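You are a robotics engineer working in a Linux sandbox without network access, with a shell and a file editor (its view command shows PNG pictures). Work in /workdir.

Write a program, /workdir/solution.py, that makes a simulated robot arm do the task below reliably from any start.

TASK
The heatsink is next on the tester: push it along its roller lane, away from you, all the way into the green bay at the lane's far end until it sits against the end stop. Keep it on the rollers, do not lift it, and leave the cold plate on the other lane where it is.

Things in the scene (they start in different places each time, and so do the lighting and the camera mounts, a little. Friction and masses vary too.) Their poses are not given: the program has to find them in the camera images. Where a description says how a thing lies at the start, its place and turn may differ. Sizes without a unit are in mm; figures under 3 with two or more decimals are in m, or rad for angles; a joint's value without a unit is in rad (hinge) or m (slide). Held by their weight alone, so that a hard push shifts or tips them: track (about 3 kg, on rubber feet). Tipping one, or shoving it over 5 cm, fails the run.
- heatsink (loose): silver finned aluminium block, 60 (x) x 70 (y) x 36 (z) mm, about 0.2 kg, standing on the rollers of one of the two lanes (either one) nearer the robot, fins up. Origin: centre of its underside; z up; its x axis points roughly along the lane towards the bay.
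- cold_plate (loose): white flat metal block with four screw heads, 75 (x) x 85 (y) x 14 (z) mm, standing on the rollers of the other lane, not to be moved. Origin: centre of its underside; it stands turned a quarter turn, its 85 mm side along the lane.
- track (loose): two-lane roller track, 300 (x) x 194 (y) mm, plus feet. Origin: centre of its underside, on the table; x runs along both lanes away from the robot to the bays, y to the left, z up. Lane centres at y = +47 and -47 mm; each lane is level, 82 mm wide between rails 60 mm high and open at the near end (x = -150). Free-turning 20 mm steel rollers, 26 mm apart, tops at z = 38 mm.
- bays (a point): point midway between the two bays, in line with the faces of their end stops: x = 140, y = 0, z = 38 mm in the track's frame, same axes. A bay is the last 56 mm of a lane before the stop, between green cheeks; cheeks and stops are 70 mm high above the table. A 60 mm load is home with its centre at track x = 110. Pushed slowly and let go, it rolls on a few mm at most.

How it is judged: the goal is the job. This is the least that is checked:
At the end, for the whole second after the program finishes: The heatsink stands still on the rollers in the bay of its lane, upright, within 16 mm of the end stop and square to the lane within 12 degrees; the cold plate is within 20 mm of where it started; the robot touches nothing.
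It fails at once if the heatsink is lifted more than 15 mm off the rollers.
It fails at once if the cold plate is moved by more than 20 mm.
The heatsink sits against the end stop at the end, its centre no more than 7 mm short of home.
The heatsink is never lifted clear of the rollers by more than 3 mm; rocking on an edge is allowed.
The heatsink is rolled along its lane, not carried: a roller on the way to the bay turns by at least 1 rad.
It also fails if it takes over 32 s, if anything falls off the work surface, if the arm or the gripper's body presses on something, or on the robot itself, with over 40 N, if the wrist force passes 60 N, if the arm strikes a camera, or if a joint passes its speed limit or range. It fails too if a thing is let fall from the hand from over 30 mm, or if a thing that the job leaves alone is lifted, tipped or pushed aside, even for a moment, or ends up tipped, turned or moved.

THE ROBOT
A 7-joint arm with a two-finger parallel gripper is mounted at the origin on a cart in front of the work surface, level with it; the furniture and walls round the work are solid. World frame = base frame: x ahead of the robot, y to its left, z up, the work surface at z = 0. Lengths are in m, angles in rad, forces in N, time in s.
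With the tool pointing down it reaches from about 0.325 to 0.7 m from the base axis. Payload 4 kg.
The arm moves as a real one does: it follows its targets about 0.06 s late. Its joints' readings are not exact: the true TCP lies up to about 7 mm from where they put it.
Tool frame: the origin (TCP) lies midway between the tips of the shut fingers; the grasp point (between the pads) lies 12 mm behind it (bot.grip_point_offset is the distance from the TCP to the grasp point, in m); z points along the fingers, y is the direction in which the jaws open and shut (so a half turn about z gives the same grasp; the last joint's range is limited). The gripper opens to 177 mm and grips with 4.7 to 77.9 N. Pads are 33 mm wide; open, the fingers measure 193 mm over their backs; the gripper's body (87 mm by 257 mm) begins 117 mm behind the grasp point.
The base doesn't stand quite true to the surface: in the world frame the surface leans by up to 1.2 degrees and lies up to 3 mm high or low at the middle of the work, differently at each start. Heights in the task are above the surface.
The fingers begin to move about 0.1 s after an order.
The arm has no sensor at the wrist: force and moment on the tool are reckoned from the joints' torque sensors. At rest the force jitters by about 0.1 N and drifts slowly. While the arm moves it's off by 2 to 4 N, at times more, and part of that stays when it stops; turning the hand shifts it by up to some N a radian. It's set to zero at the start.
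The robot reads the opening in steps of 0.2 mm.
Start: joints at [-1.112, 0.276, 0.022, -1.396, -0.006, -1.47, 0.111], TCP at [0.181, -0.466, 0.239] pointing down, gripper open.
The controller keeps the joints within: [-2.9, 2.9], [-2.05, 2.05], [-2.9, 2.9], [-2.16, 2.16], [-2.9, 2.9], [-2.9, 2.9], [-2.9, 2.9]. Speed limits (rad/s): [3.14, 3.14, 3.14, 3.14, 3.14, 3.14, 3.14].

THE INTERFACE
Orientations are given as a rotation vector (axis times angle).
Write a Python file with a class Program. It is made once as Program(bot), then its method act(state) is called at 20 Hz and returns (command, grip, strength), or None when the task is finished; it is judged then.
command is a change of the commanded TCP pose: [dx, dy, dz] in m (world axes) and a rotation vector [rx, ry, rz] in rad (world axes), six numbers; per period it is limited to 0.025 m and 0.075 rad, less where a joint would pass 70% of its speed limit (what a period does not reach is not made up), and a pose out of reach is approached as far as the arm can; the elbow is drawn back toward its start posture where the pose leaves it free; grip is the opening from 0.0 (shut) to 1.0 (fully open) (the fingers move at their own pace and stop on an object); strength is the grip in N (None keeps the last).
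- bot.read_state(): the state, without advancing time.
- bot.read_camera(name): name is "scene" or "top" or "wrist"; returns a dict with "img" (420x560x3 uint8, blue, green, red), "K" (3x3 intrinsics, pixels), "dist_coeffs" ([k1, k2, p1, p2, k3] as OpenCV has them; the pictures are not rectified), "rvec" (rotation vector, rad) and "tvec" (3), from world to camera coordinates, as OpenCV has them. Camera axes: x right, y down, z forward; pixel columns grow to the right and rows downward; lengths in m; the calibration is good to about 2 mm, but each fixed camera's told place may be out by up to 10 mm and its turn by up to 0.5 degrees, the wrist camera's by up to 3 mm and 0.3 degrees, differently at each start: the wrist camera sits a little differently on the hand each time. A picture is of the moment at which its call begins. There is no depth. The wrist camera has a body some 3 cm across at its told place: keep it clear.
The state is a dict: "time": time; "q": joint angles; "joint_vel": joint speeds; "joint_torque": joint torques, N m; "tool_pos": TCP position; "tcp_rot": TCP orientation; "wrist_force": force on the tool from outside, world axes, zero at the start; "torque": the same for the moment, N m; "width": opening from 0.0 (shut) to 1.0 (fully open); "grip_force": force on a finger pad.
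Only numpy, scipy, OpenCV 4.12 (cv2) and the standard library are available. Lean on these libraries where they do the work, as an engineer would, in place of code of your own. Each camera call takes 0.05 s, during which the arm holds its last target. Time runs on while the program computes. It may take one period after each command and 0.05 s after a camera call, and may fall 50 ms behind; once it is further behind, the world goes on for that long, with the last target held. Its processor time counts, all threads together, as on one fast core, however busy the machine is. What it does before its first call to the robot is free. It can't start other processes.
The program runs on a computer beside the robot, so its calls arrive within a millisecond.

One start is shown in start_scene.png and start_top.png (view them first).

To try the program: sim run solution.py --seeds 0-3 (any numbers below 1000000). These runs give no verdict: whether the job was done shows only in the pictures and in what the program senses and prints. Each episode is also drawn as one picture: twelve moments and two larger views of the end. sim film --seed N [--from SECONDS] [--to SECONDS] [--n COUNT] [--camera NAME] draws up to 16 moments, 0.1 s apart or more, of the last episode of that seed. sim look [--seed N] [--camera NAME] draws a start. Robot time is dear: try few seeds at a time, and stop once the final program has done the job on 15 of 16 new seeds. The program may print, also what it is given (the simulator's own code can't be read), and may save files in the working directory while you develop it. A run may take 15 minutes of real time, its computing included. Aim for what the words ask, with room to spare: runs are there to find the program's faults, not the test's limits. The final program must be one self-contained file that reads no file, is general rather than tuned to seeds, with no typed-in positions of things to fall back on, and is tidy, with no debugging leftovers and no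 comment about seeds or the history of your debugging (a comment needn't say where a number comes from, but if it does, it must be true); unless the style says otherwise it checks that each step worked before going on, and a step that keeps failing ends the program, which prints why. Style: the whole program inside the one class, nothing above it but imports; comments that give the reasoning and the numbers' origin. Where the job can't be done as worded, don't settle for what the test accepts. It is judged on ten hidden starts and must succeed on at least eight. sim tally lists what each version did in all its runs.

View /workdir/start_scene.png

View /workdir/start_top.png

```bash
cd /workdir; ls -la; sim --help; sim run --help; sim look --help; sim film --help; nproc; python3 -c "import cv2,scipy;print(cv2.__version__,scipy.__version__)"
```

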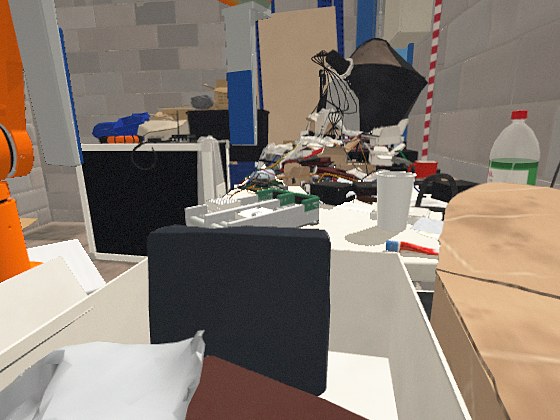

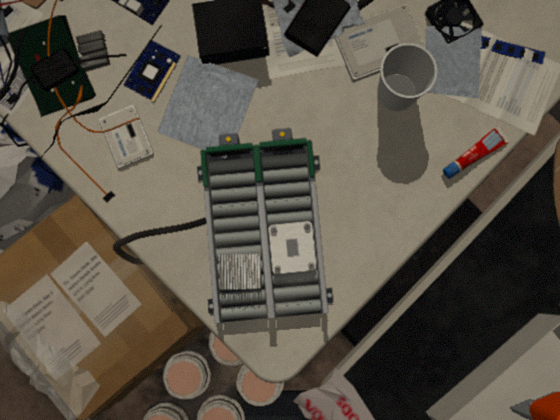

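```text
total 840
drwxr-xr-x  3 agent agent   4096 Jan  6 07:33 .
drwxr-xr-x 23 root  root    4096 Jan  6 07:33 ..
drwxr-xr-x  2 agent agent   4096 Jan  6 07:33 pics
-rw-r--r--  1 agent agent 421455 Jan  1  1970 start_scene.png
-rw-r--r--  1 agent agent 424697 Jan  1  1970 start_top.png
usage: sim [-h] {run,look,film,tally} ...

positional arguments:
  {run,look,film,tally}

options:
  -h, --help            show this help message and exit
usage: sim run [-h] [--seeds SEEDS] [--film] program

positional arguments:
  program

options:
  -h, --help     show this help message and exit
  --seeds SEEDS
  --film
usage: sim look [-h] [--seed SEED] [--camera CAMERA]

options:
  -h, --help       show this help message and exit
  --seed SEED
  --camera CAMERA
usage: sim film [-h] [--seed SEED] [--from START] [--to STOP] [--n N]
                [--camera CAMERA]

options:
  -h, --help       show this help message and exit
  --seed SEED
  --from START
  --to STOP
  --n N
  --camera CAMERA
4
4.12.0 1.16.1
```

```bash
cd /workdir; for s in 0 1 2 3 4 5; do sim look --seed $s --camera top; done; sim look --seed 0 --camera wrist; sim look --seed 1; ls pics; sim tally
```

```text
picture: /workdir/pics/look_1.png
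picture: /workdir/pics/look_2.png
picture: /workdir/pics/look_3.png
picture: /workdir/pics/look_4.png
picture: /workdir/pics/look_5.png
picture: /workdir/pics/look_6.png
picture: /workdir/pics/look_7.png
picture: /workdir/pics/look_8.png
look_1.png
look_2.png
look_3.png
look_4.png
look_5.png
look_6.png
look_7.png
look_8.png
no runs yet
```

```bash
cd /workdir; python3 -c "
import cv2,numpy as np
I=[cv2.imread(f'pics/look_{i}.png') for i in range(1,9)]
print([i.shape for i in I])
cv2.imwrite('m.png',np.vstack([np.hstack(I[:3]),np.hstack(I[3:6])]))"
```

View /workdir/m.png

View /workdir/pics/look_7.png

View /workdir/pics/look_8.png

```text
[(420, 560, 3), (420, 560, 3), (420, 560, 3), (420, 560, 3), (420, 560, 3), (420, 560, 3), (420, 560, 3), (420, 560, 3)]
```

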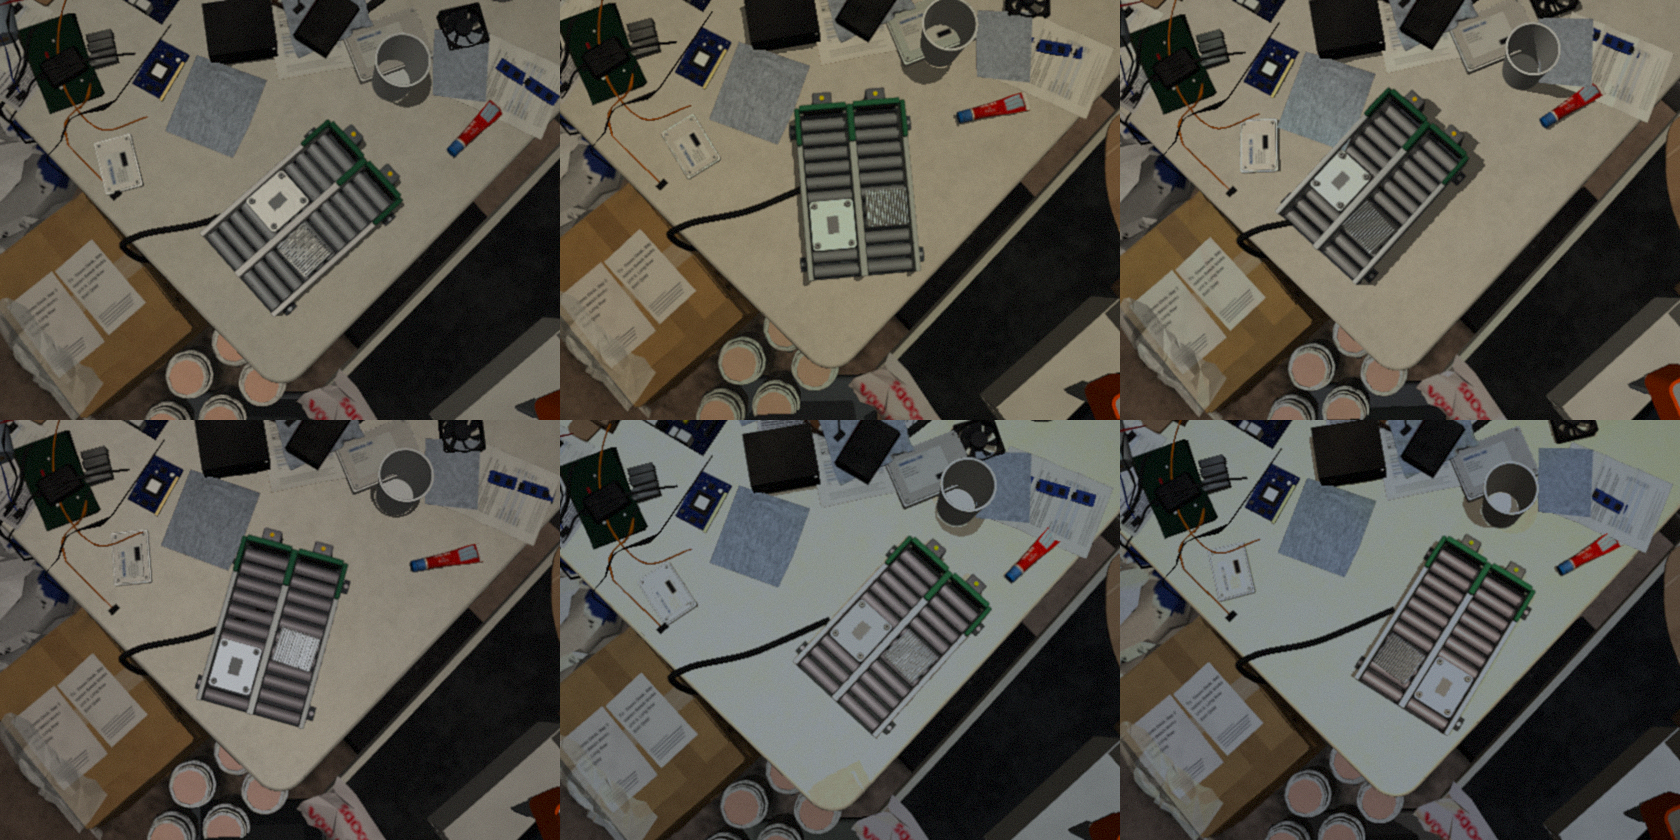

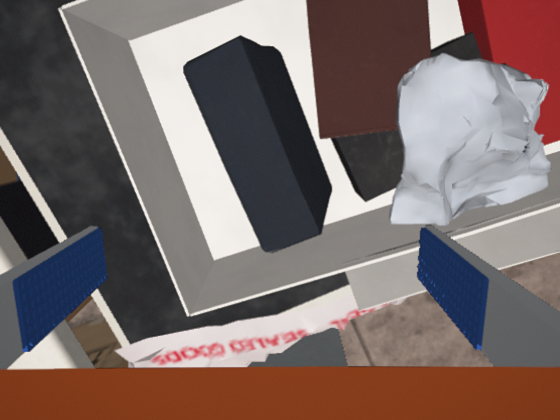

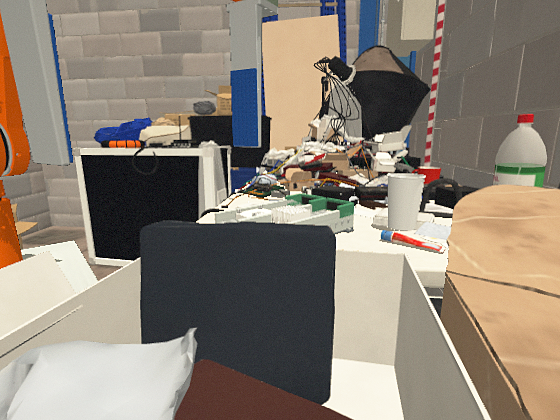

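```bash
cd /workdir; mkdir -p d; cat > probe.py <<'E'
import numpy as np, cv2, pickle, time
from scipy.spatial.transform import Rotation as R
class Program:
    def __init__(s,bot): s.bot=bot
    def act(s,st):
        np.set_printoptions(precision=4,suppress=True)
        print(st, s.bot.grip_point_offset)
        o={'st':st}
        for n in ('scene','top','wrist'):
            c=s.bot.read_camera(n); o[n]=c
            Rm=R.from_rotvec(np.ravel(c['rvec'])).as_matrix()
            print(n,c['K'],c['dist_coeffs'],-Rm.T@np.ravel(c['tvec']),Rm)
        pickle.dump(o,open('d/p%d.pkl'%time.time_ns(),'wb'))
E
sim run probe.py --seeds 0; ls d
```

```text
seed 0: ran (1.45 s)
  peaks (forces smoothed over 0.04 s; joint_speed as a share of its limit): {'wrist_N': 0.16, 'joint_speed': 0.0}
  printed:
    {'time': 0.0, 'q': array([-1.1102,  0.2757,  0.0261, -1.4   , -0.0041, -1.468 ,  0.1114]), 'joint_vel': array([-0.0019, -0.0016, -0.0015,  0.0001,  0.0021,  0.0047,  0.001 ]), 'joint_torque': array([ -0.0815, -28.1307,  -0.9659,  11.6317,  -1.0142,   0.0336,
             0.0147]), 'tool_pos': array([ 0.1835, -0.4642,  0.2368]), 'tcp_rot': array([-2.5932,  1.7668,  0.0007]), 'wrist_force': array([0., 0., 0.]), 'torque': array([-0.0019, -0.0012, -0.0029]), 'grip_force': 0.0, 'width': 0.9998647125140925} 0.0115
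    scene [[323.8481   0.     280.6216]
     [  0.     323.8481 208.904 ]
     [  0.       0.       1.    ]] [-0.0212  0.      0.      0.      0.    ] [ 0.0558 -0.7445  0.2344] [[ 0.7771 -0.628  -0.042 ]
     [-0.1616 -0.1347 -0.9776]
     [ 0.6083  0.7665 -0.2062]]
    top [[756.4403   0.     282.1571]
     [  0.     756.4403 200.8615]
     [  0.       0.       1.    ]] [-0.0971  0.      0.      0.      0.    ] [ 0.4302 -0.0815  1.365 ] [[-0.0002 -1.     -0.0095]
     [-0.9925  0.0014 -0.122 ]
     [ 0.122   0.0094 -0.9925]]
    wrist [[409.207    0.     284.9292]
     [  0.     409.207  205.9966]
     [  0.       0.       1.    ]] [0.0211 0.     0.     0.     0.    ] [ 0.1991 -0.5418  0.4612] [[-0.9307 -0.3658 -0.0038]
     [-0.357   0.9059  0.2278]
     [-0.0799  0.2134 -0.9737]]
1 run
p1799220907888472773.pkl
```

```bash
cd /workdir; cat > t1.py <<'E'
import cv2,numpy as np,pickle,glob
o=pickle.load(open(glob.glob('d/p*.pkl')[0],'rb'));c=o['top']
def ortho(c,img,z,res=.001):
    xs=np.arange(.8,.3,-res);ys=np.arange(.15,-.35,-res)
    X,Y=np.meshgrid(xs,ys,indexing='ij')
    P=np.stack([X,Y,X*0+z],-1).reshape(-1,3)
    uv=cv2.projectPoints(P,np.array(c['rvec']),np.array(c['tvec']),np.array(c['K']),np.array(c['dist_coeffs']))[0].reshape(*X.shape,2).astype('f4')
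    return cv2.remap(img,uv,None,cv2.INTER_CUBIC)
I=[ortho(c,cv2.imread(f'pics/look_{i}.png'),.06) for i in (1,2,5)]
G=[]
for i in I:
    f=cv2.GaussianBlur(i.astype('f4'),(0,0),1.5);g=(f[...,1]-np.maximum(f[...,0],f[...,2]))/(f[...,1]+10)
    G.append(cv2.cvtColor(np.clip(g*600,0,255).astype('u1'),cv2.COLOR_GRAY2BGR))
cv2.imwrite('m.png',np.vstack([cv2.convertScaleAbs(np.hstack(I),alpha=1.5),np.hstack(G)]))
E
python3 t1.py
```

View /workdir/m.png

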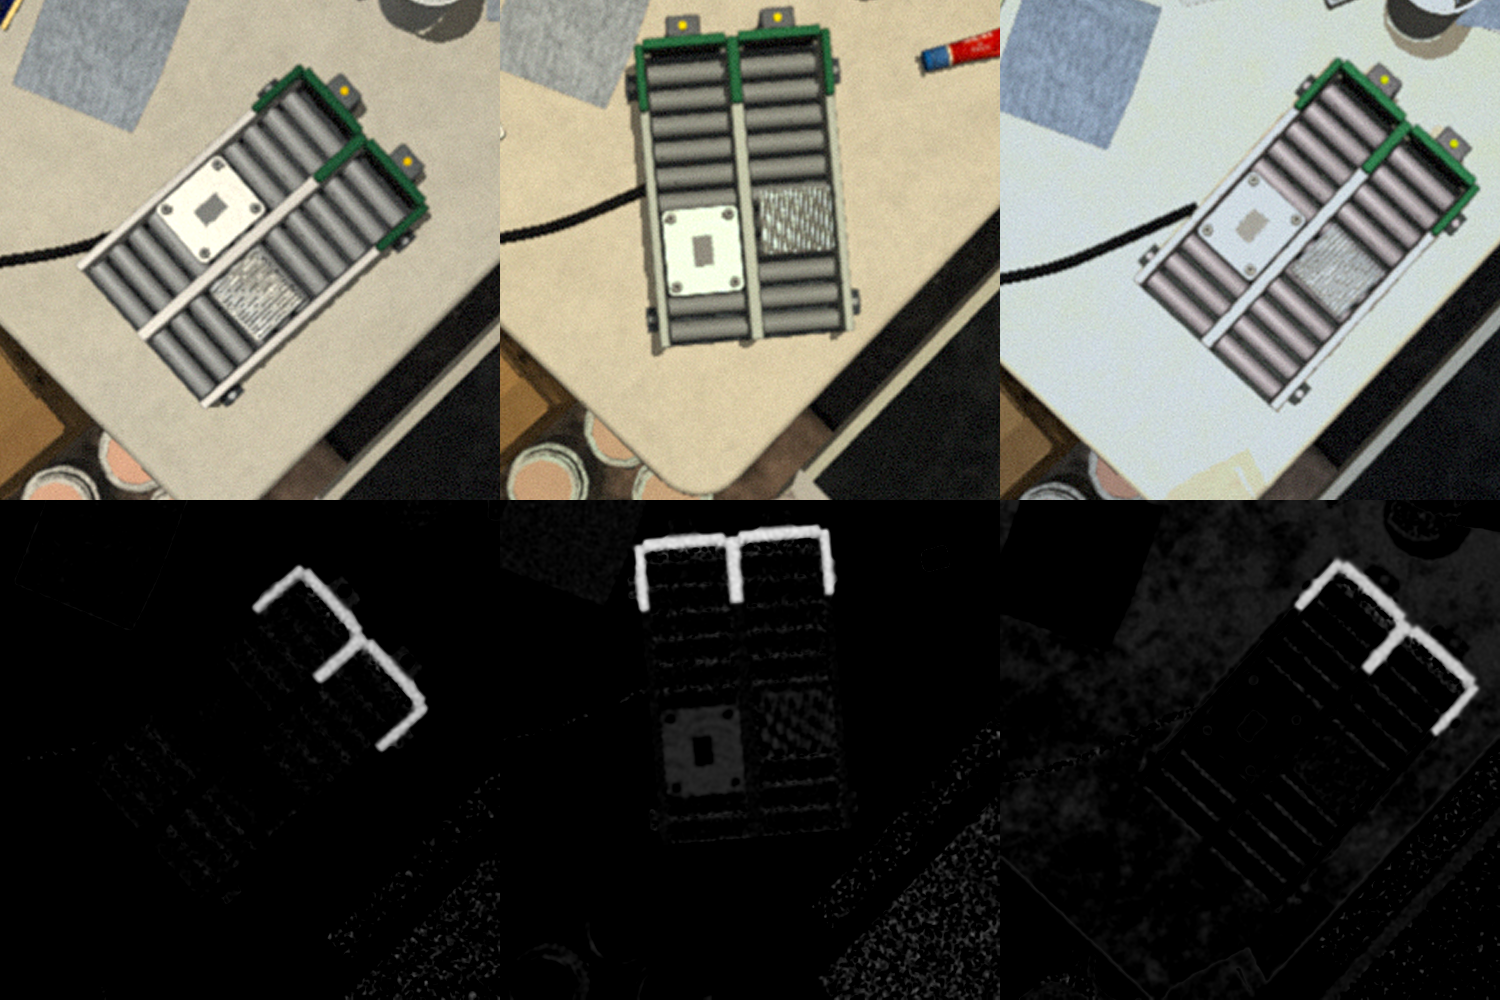

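```bash
cd /workdir; cat > probe.py <<'E'
import numpy as np, cv2, pickle, time
from scipy.spatial.transform import Rotation as R
def ortho(c,xs,ys,z):
    X,Y=np.meshgrid(xs,ys)
    P=np.stack([X,Y,X*0+z],-1)@R.from_rotvec(np.ravel(c['rvec'])).as_matrix().T+np.ravel(c['tvec'])
    n=P[...,:2]/P[...,2:];n=n*(1+c['dist_coeffs'][0]*(n**2).sum(-1,keepdims=True))
    K=np.array(c['K']);uv=(n*[K[0,0],K[1,1]]+K[:2,2]).astype('f4')
    return cv2.remap(c['img'],uv,None,cv2.INTER_LINEAR)
def coarse(c):
    r=.003;xs=np.arange(.25,.9,r);ys=np.arange(-.5,.4,r)
    f=cv2.GaussianBlur(ortho(c,xs,ys,.065).astype('f4'),(0,0),.7)
    g=np.clip(((f[...,1]-np.maximum(f[...,0],f[...,2]))/(f[...,1]+10)-.1)/.15,0,1)
    u,v=np.meshgrid(*[np.arange(-38,39)*r]*2);best=(-1,)
    for a in np.radians(np.arange(-90,91,3)):
        x=u*np.cos(a)+v*np.sin(a)+.12;y=abs(-u*np.sin(a)+v*np.cos(a))
        T=((x>.14)&(x<.15)&(y<.095))|((x>.084)&(x<.14)&((y<.006)|((y>.088)&(y<.097))))
        m=cv2.matchTemplate(g,cv2.GaussianBlur(T.astype('f4'),(0,0),.8),cv2.TM_CCOEFF)
        _,s,_,l=cv2.minMaxLoc(m);s/=T.sum()
        if s>best[0]:best=(s,xs[l[0]+38]-.12*np.cos(a),ys[l[1]+38]-.12*np.sin(a),a)
    return best
class Program:
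    def __init__(s,bot): s.bot=bot;s.g=s.run();s.grip=1.;s.log=[]
    def act(s,st):
        s.st=st
        c=next(s.g,None)
        s.log.append((st,c))
        return None if c is None else (c,s.grip,30.)
    def move(s,p,yaw,v=.25):
        p0=np.array(s.st['tool_pos']);r0=R.from_rotvec(s.st['tcp_rot'])
        w=(R.from_euler('z',yaw)*R.from_euler('x',np.pi)*r0.inv()).as_rotvec();d=p-p0
        n=int(max(np.linalg.norm(d)/v,np.linalg.norm(w)/.7,.3)*20*1.3)
        k=np.diff((1-np.cos(np.linspace(0,np.pi,n+1)))/2)
        for a in k: yield np.r_[d,w]*a
        for i in range(6): yield np.zeros(6)
        print('err',p-s.st['tool_pos'],s.st['time'],s.st['wrist_force'],s.st['q'])
    def run(s):
        np.set_printoptions(precision=4,suppress=True)
        top=s.bot.read_camera('top');sc,x,y,a=coarse(top);print(sc,x,y,a)
        o={'top':top,'coarse':(x,y,a),'w':[]}
        e=np.array([np.cos(a),np.sin(a),0])
        yield np.zeros(6)
        for (dx,z,g) in ((-.02,.27,1),(-.05,.19,1),(-.10,.12,.15)):
            s.grip=g
            yield from s.move(np.array([x,y,z])+dx*e,a)
            o['w'].append((s.bot.read_camera('wrist'),s.st))
        o['top2']=s.bot.read_camera('top');o['scene']=s.bot.read_camera('scene');o['log']=s.log
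        pickle.dump(o,open('d/w%d.pkl'%time.time_ns(),'wb'))
E
sim run probe.py --seeds 0-2; cat > t2.py <<'E'
import cv2,numpy as np,pickle,glob
O=[pickle.load(open(f,'rb')) for f in sorted(glob.glob('d/w*.pkl'))]
cv2.imwrite('m.png',np.vstack([np.hstack([w[0]['img'] for w in o['w']]) for o in O]))
E
python3 t2.py
```

View /workdir/m.png

```text
seed 0: ran (6.1 s)
  peaks (forces smoothed over 0.04 s; joint_speed as a share of its limit): {'wrist_N': 3.6, 'joint_speed': 0.29}
  printed:
    0.7372840881347656 0.5657043272369373 -0.10482262094271243 -0.8377580409572782
    err [ 0.0028  0.0026 -0.0018] 3.1 [ 0.1265  1.2732 -1.4141] [-0.2548  0.3686  0.29   -1.177  -0.1085 -1.6105  0.8561]
    err [-0.0004 -0.0002  0.0006] 3.9 [-2.2769 -0.3456 -0.9688] [-0.1752  0.3474  0.2068 -1.426  -0.0701 -1.3758  0.8684]
    err [ 0.0004  0.     -0.0008] 4.65 [-3.2562 -0.1324  0.0718] [-0.0673  0.3178  0.1465 -1.6603 -0.0501 -1.1648  0.9324]
seed 1: ran (6.1 s)
  peaks (forces smoothed over 0.04 s; joint_speed as a share of its limit): {'wrist_N': 2.84, 'joint_speed': 0.3}
  printed:
    0.761296983371649 0.5741644558294515 -0.1042803147491529 0.05235987755982989
    err [ 0.0032  0.005  -0.0037] 3.05 [0.9861 4.6312 0.1579] [-0.3205  0.3717  0.3443 -1.1695 -0.1276 -1.6176 -0.0513]
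    err [-0.002  -0.0037  0.0007] 3.85 [ 0.9204  5.9021 -2.6809] [-0.2669  0.3404  0.2375 -1.4366 -0.0772 -1.3721 -0.0858]
    err [-0.0008 -0.0027 -0.0012] 4.65 [0.4842 2.9709 0.4266] [-0.2247  0.2919  0.1425 -1.6957 -0.0442 -1.1537 -0.1284]
seed 2: ran (6.55 s)
  peaks (forces smoothed over 0.04 s; joint_speed as a share of its limit): {'wrist_N': 3.72, 'joint_speed': 0.29}
  printed:
    0.7780888615822306 0.6091471862576147 -0.028147186257613963 -0.7853981633974483
    err [ 0.0021  0.0022 -0.0017] 3.55 [ 1.9025 -1.6292  1.0206] [-0.1196  0.4554  0.3234 -1.0479 -0.1444 -1.6573  0.9519]
    err [ 0.     -0.      0.0007] 4.35 [1.8292 0.0144 0.844 ] [-0.0471  0.4287  0.2331 -1.3069 -0.0962 -1.4185  0.9618]
    err [-0.0002 -0.     -0.001 ] 5.1 [ 0.627  -0.4064 -0.8612] [ 0.0576  0.3987  0.1675 -1.5411 -0.0699 -1.2043  1.0279]
seed 0 drawn, picture: /workdir/pics/film_4_0.png
seed 1 drawn, picture: /workdir/pics/film_4_1.png
seed 2 drawn, picture: /workdir/pics/film_4_2.png
3 run
```

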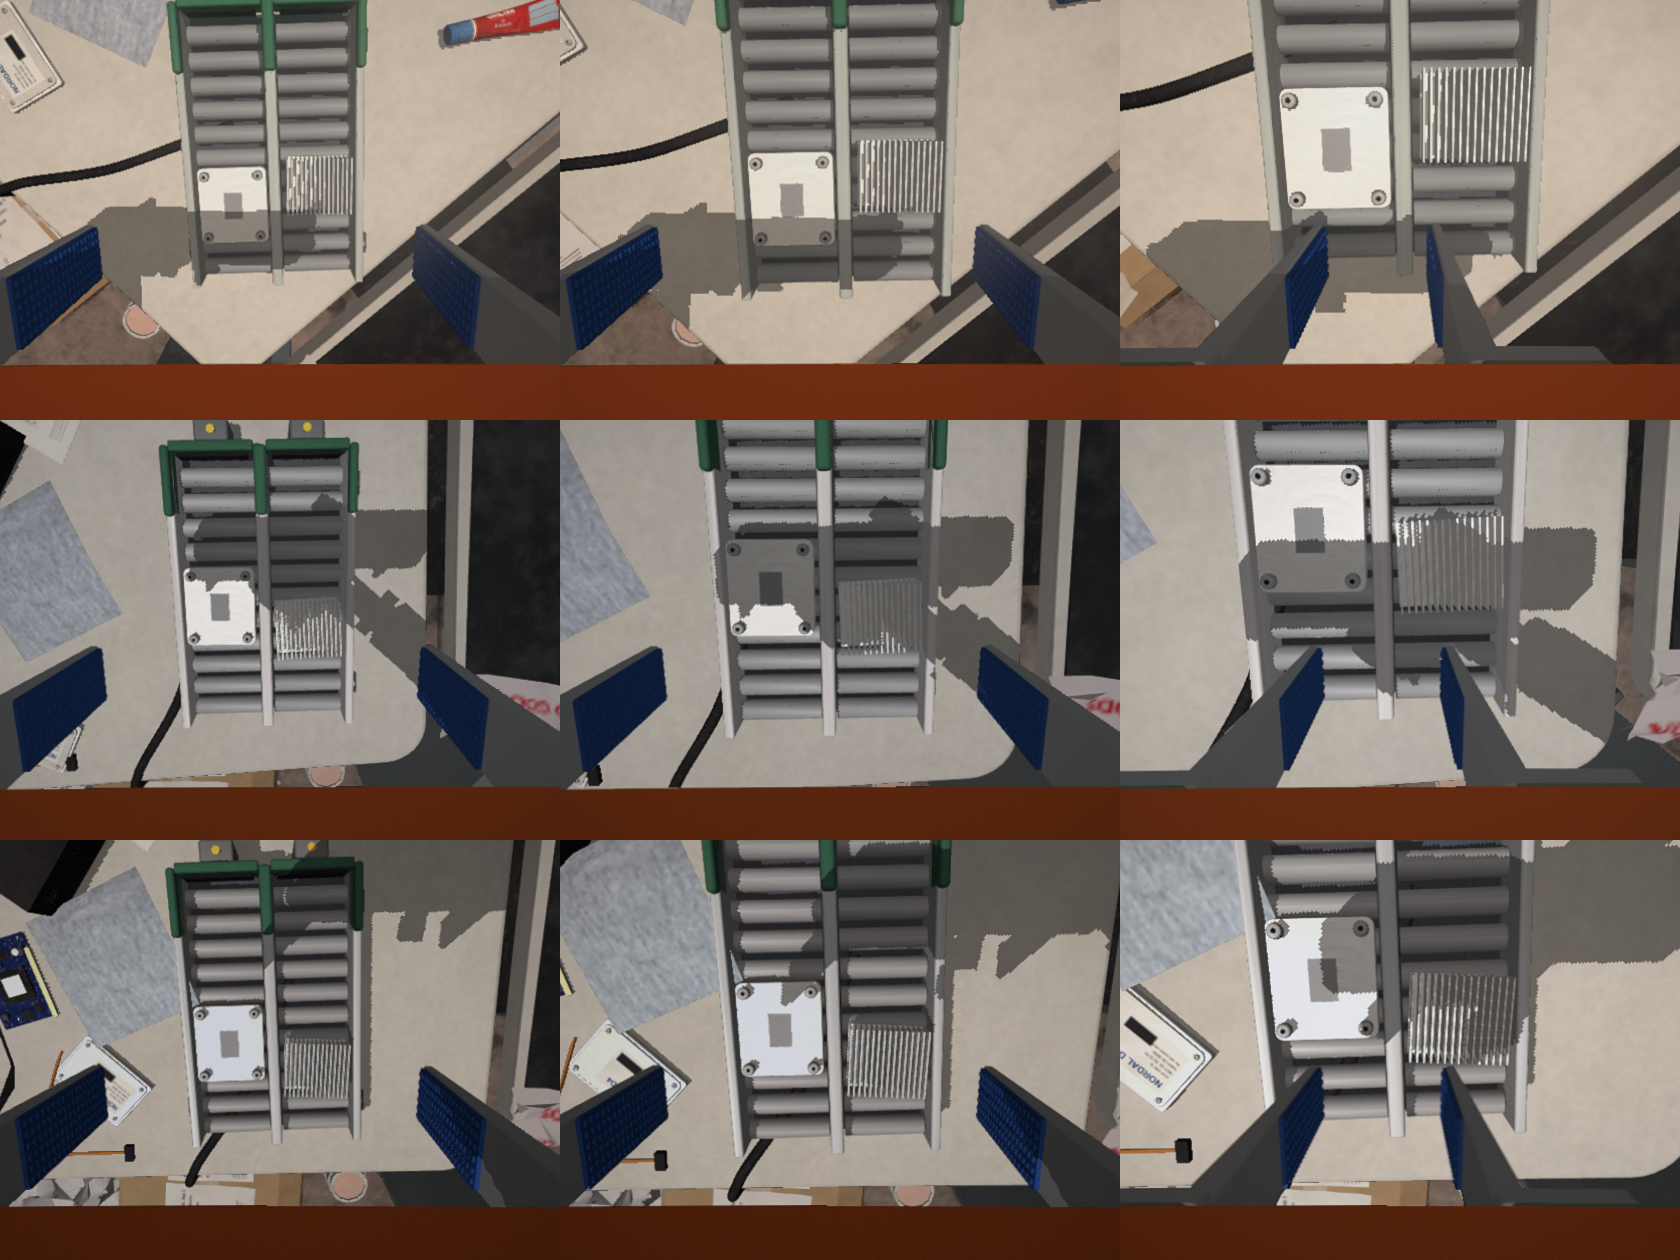

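```bash
cd /workdir; cat > t2.py <<'E'
import cv2,numpy as np,pickle,glob
from probe import *
np.set_printoptions(precision=4,suppress=True)
O=[pickle.load(open(f,'rb')) for f in sorted(glob.glob('d/w*.pkl'))]
a=cv2.resize(O[1]['w'][0][0]['img'][:320,130:410],None,fx=3,fy=3,interpolation=cv2.INTER_CUBIC)
b=cv2.resize(O[0]['scene']['img'][:320,130:410],None,fx=3,fy=3,interpolation=cv2.INTER_CUBIC)
cv2.imwrite('m.png',np.hstack([a,b]))
for o in O:
  for c,st in o['w']:
    Rm=R.from_rotvec(np.ravel(c['rvec'])).as_matrix();p=-Rm.T@np.ravel(c['tvec']);T=R.from_rotvec(st['tcp_rot'])
    print(T.inv().apply(p-st['tool_pos']),np.degrees((T.inv()*R.from_matrix(Rm.T)).as_euler('ZYX')),c['K'][0][0],c['dist_coeffs'],st['width'])
E
python3 t2.py
```

View /workdir/m.png

View /workdir/pics/film_4_1.png

```text
[ 0.0774  0.0132 -0.2246] [ 90.0104  -0.0566 -13.0308] 409.20697887105405 [0.0211 0.     0.     0.     0.    ] 0.9998647125140925
[ 0.0774  0.0132 -0.2246] [ 90.0089  -0.0564 -13.031 ] 409.20697887105405 [0.0211 0.     0.     0.     0.    ] 0.9998647125140925
[ 0.0774  0.0132 -0.2246] [ 90.0088  -0.0549 -13.0318] 409.20697887105405 [0.0211 0.     0.     0.     0.    ] 0.31634723788049607
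[ 0.0774  0.0132 -0.2246] [ 90.01    -0.0535 -13.0326] 409.20697887105405 [0.0211 0.     0.     0.     0.    ] 0.9998647125140925
[ 0.0774  0.0132 -0.2246] [ 90.0107  -0.0536 -13.0323] 409.20697887105405 [0.0211 0.     0.     0.     0.    ] 0.9998647125140925
[ 0.0774  0.0132 -0.2246] [ 90.0104  -0.0555 -13.0307] 409.20697887105405 [0.0211 0.     0.     0.     0.    ] 0.3723562570462232
[ 0.0774  0.0132 -0.2246] [ 90.0102  -0.0565 -13.0325] 409.20697887105405 [0.0211 0.     0.     0.     0.    ] 0.9998647125140925
[ 0.0774  0.0132 -0.2246] [ 90.0105  -0.0568 -13.0328] 409.20697887105405 [0.0211 0.     0.     0.     0.    ] 0.9998647125140925
[ 0.0774  0.0132 -0.2246] [ 90.01    -0.0552 -13.0306] 409.20697887105405 [0.0211 0.     0.     0.     0.    ] 0.3723562570462232
```

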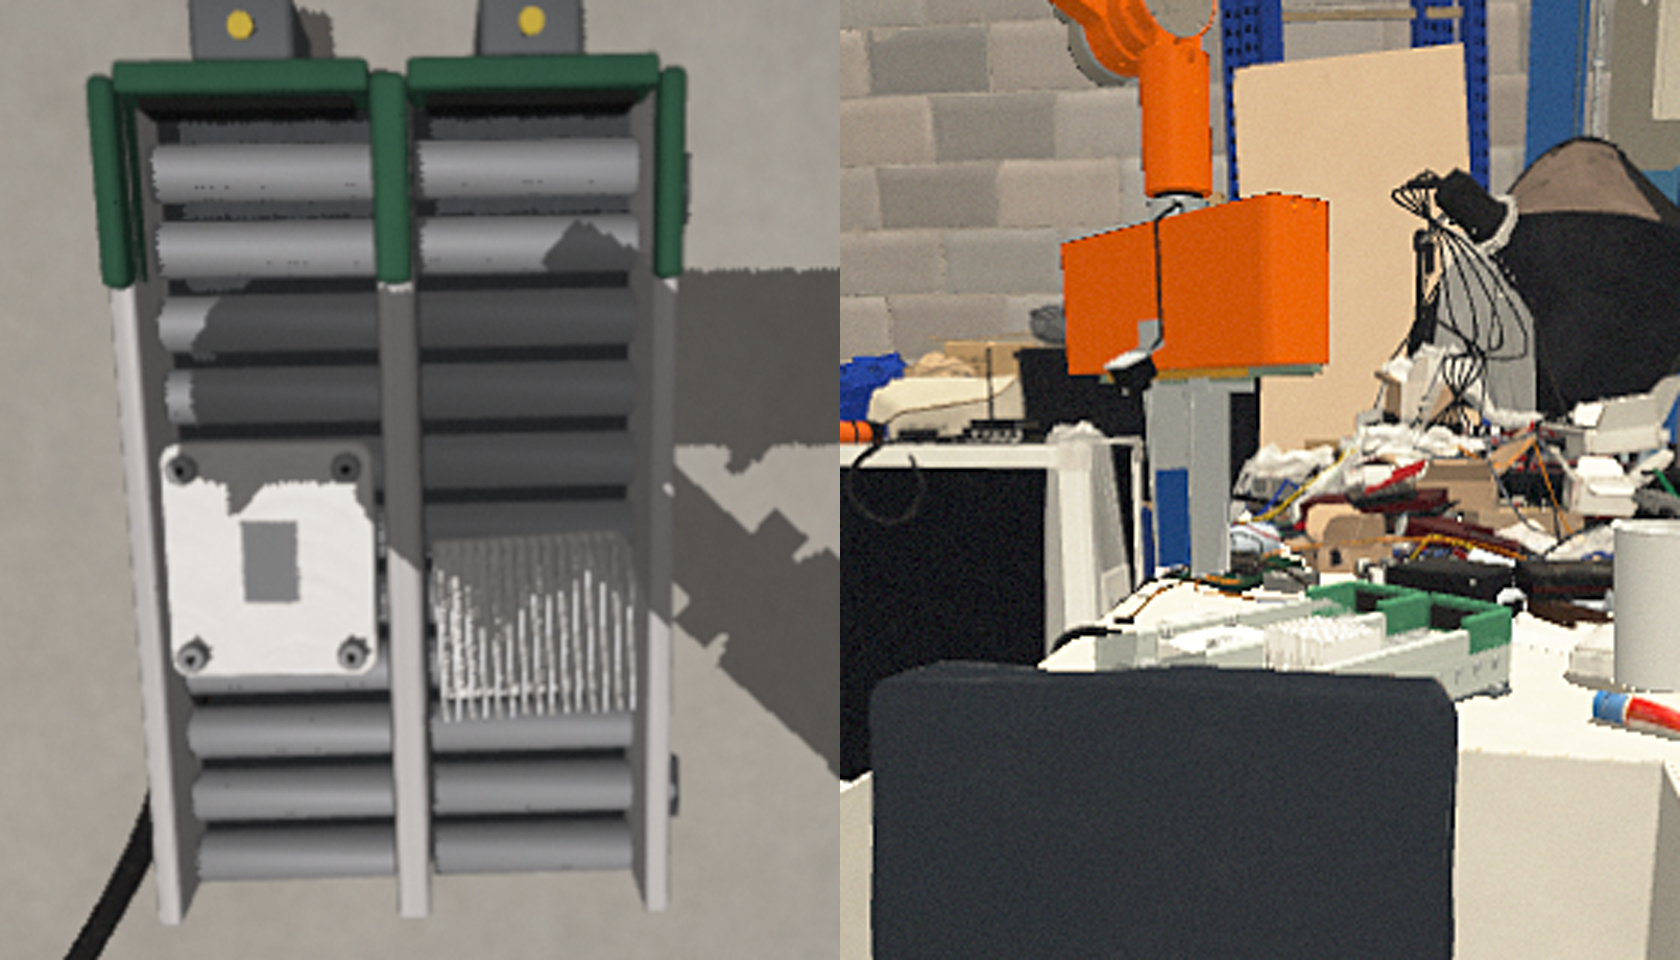

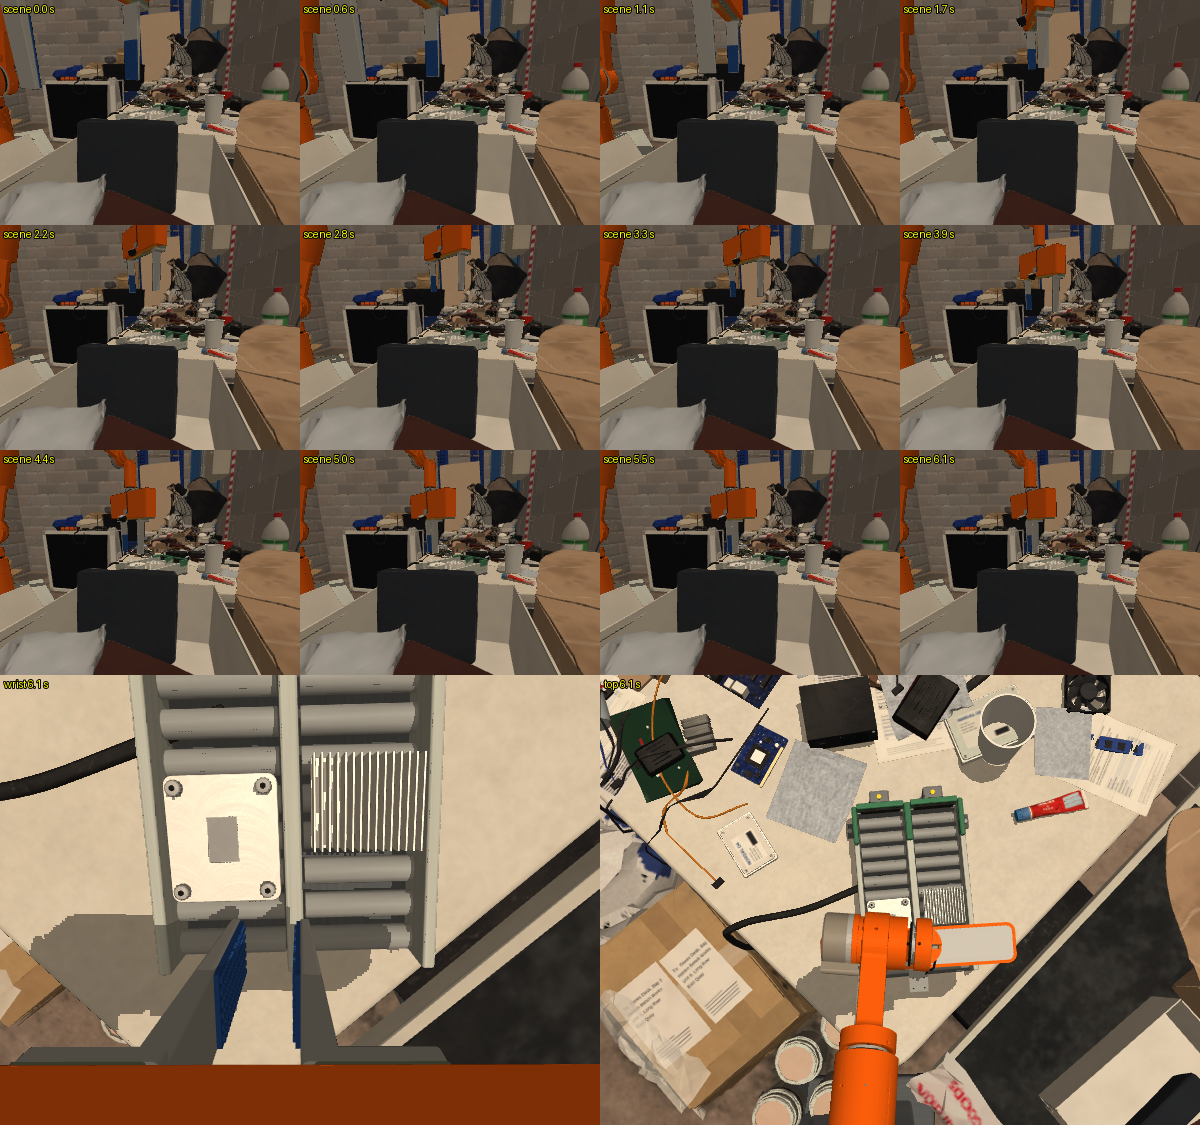

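```bash
cd /workdir; cat > t3.py <<'E'
import cv2,numpy as np,pickle,glob
from scipy.spatial.transform import Rotation as R
import matplotlib; matplotlib.use('Agg'); import matplotlib.pyplot as plt
np.set_printoptions(precision=4,suppress=True,linewidth=150)
O=[pickle.load(open(f,'rb')) for f in sorted(glob.glob('d/w*.pkl'))]
def rect(c,pose,xs,ys,z):
    X,Y=np.meshgrid(xs,ys,indexing='ij');P=np.stack([X,Y,X*0+z],-1)@R.from_euler('z',pose[3]).as_matrix().T+pose[:3]
    P=P@R.from_rotvec(np.ravel(c['rvec'])).as_matrix().T+np.ravel(c['tvec'])
    n=P[...,:2]/P[...,2:];n=n*(1+c['dist_coeffs'][0]*(n**2).sum(-1,keepdims=True))
    K=np.array(c['K']);uv=(n*[K[0,0],K[1,1]]+K[:2,2]).astype('f4')
    return cv2.remap(c['img'].astype('f4'),uv,None,cv2.INTER_LINEAR)
fig,A=plt.subplots(3,3,figsize=(18,14))
for o,a in zip(O,A):
    x,y,yaw=o['coarse'];pose=np.array([x,y,0,yaw])
    xs=np.arange(-.18,.18,.0005);ys=np.arange(-.12,.12,.0005)
    I=rect(o['w'][0][0],pose,xs,ys,.07)
    a[0].imshow(I[...,::-1].transpose(1,0,2)/255,extent=[-180,180,-120,120],origin='lower')
    for k,(c,_) in enumerate(o['w']):
      for lane in (1,-1):
        I=np.log(rect(c,pose,xs,lane*.047+np.arange(-.02,.02,.0005),.074).mean(2)+5)
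        t=np.abs(cv2.GaussianBlur(I,(0,0),1)-cv2.GaussianBlur(I,(0,0),4,sigmaY=1))
        a[1].semilogy(xs*1e3,np.median(t,1),c='rgb'[k],ls='-' if lane<0 else ':')
    a[1].set_ylim(1e-4,.5)
    L=[l for l in o['log'] if l[1] is not None];p=np.array([l[0]['tool_pos'] for l in L]);c=np.cumsum([l[1][:3] for l in L],0)+[.181,-.466,.239]
    a[2].plot((c-p)[1:]*1e3-0*c[1:]);a[2].set_ylim(-8,8);a[2].grid()
plt.tight_layout();plt.savefig('m.png',dpi=90)
E
python3 t3.py
```

View /workdir/m.png

```text
Traceback (most recent call last):
  File "/workdir/t3.py", line 3, in <module>
    import matplotlib; matplotlib.use('Agg'); import matplotlib.pyplot as plt
    ^^^^^^^^^^^^^^^^^
ModuleNotFoundError: No module named 'matplotlib'
```

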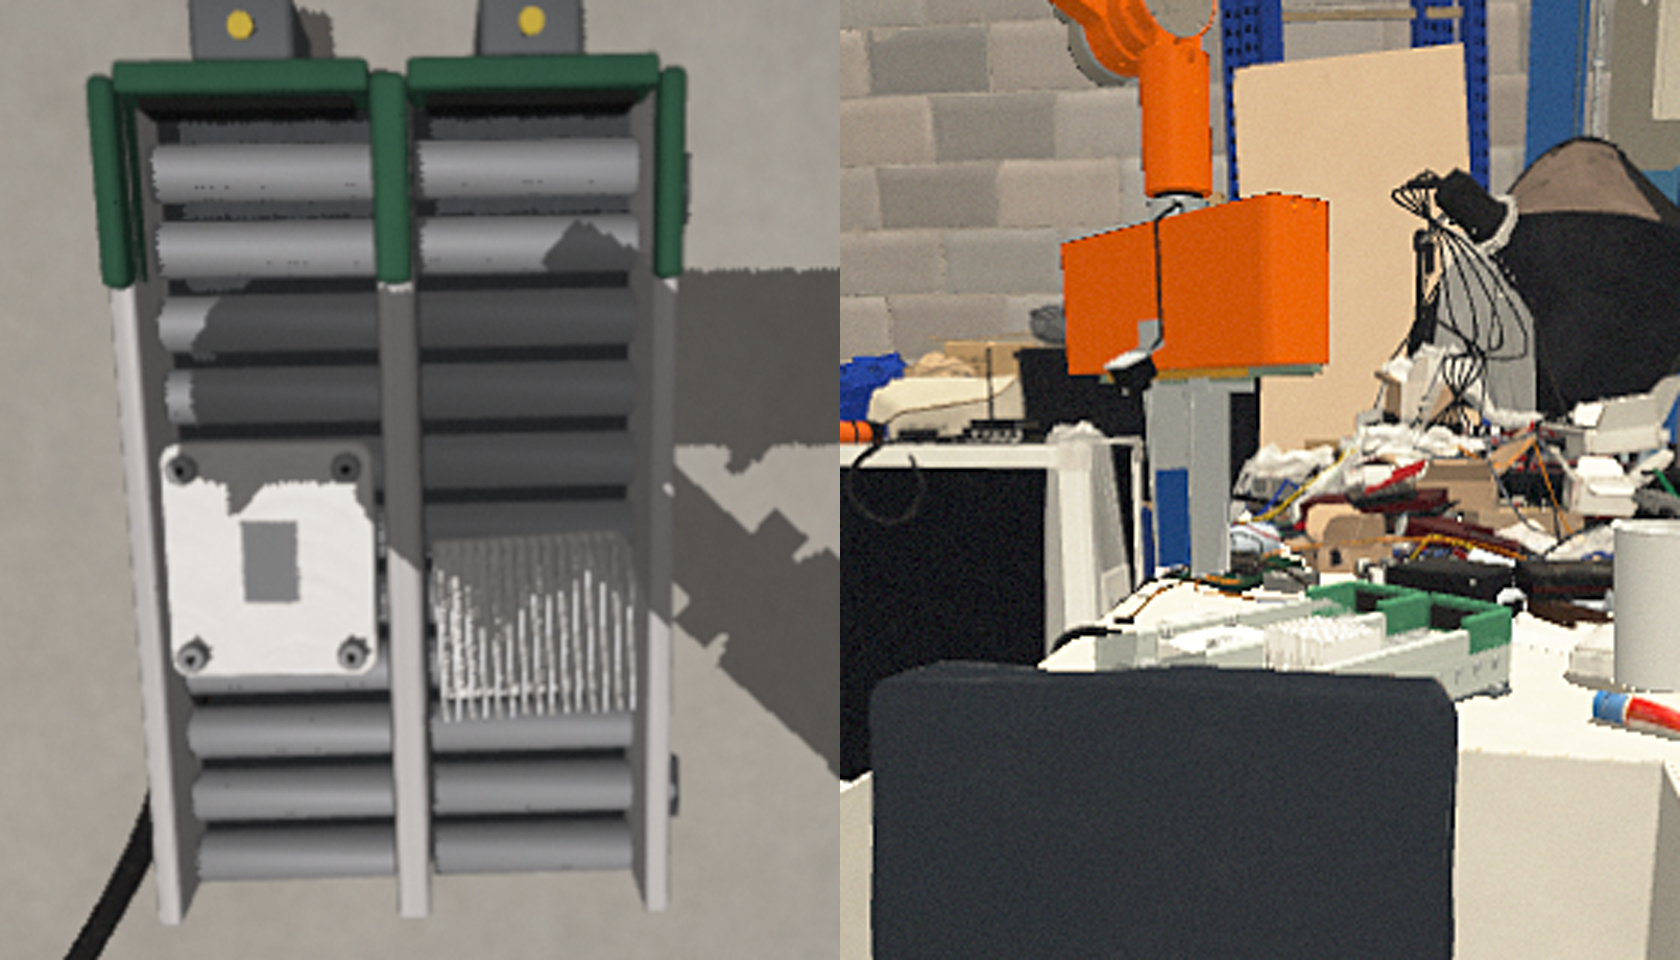

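```bash
cd /workdir; cat > util.py <<'E'
import cv2,numpy as np
def plot(curves,xr,yr,gx,gy,w=600,h=400):
    I=np.full((h,w,3),255,'u1');f=lambda x,y:np.stack([(np.asarray(x)-xr[0])/(xr[1]-xr[0])*w,h-(np.clip(y,*yr)-yr[0])/(yr[1]-yr[0])*h],-1).astype('i4')
    for x in np.arange(np.ceil(xr[0]/gx)*gx,xr[1],gx):
        p=f([x,x],yr);cv2.polylines(I,[p],0,(220,)*3);cv2.putText(I,'%g'%round(x,3),(int(p[0,0]),h-3),0,.35,(0,0,0))
    for y in np.arange(np.ceil(yr[0]/gy)*gy,yr[1],gy):
        p=f(xr,[y,y]);cv2.polylines(I,[p],0,(220,)*3);cv2.putText(I,'%g'%round(y,3),(0,int(p[0,1])),0,.35,(0,0,0))
    C=[(0,0,255),(0,160,0),(255,0,0),(0,0,0),(200,0,200),(0,180,220)]
    for i,(x,y) in enumerate(curves): cv2.polylines(I,[f(x,y)],0,C[i%6],1,cv2.LINE_AA)
    return I
E
python3 - <<'E'
s=open('t3.py').read()
s=s.replace("import matplotlib; matplotlib.use('Agg'); import matplotlib.pyplot as plt","from util import *")
s=s[:s.index('fig,A')]+'''
rows=[]
for o in O:
    x,y,yaw=o['coarse'];pose=np.array([x,y,0,yaw])
    xs=np.arange(-.18,.18,.0005);ys=np.arange(-.12,.12,.0005)
    a=cv2.resize(rect(o['w'][0][0],pose,xs,ys,.07).transpose(1,0,2)[::-1].astype('u1'),(600,400));cs=[]
    for lane in (-1,1):
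      for k,(c,_) in enumerate(o['w']):
        I=np.log(rect(c,pose,xs,lane*.047+np.arange(-.02,.02,.0005),.074).mean(2)+5)
        t=np.abs(cv2.GaussianBlur(I,(0,0),1)-cv2.GaussianBlur(I,(0,0),4,sigmaY=1))
        cs.append((xs*1e3,np.log10(np.median(t,1)+1e-5)))
    L=[l for l in o['log'] if l[1] is not None];p=np.array([l[0]['tool_pos'] for l in L]);c=np.cumsum([l[1][:3] for l in L],0)+[.181,-.466,.239]
    rows.append(np.hstack([a,plot(cs,(-180,180),(-3.5,-.5),20,.5),plot([(np.arange(len(c)),e*1e3) for e in (c-p).T],(0,100),(-8,8),10,1)]))
cv2.imwrite('m.png',np.vstack(rows))
'''
open('t3.py','w').write(s)
E
python3 t3.py
```

View /workdir/m.png

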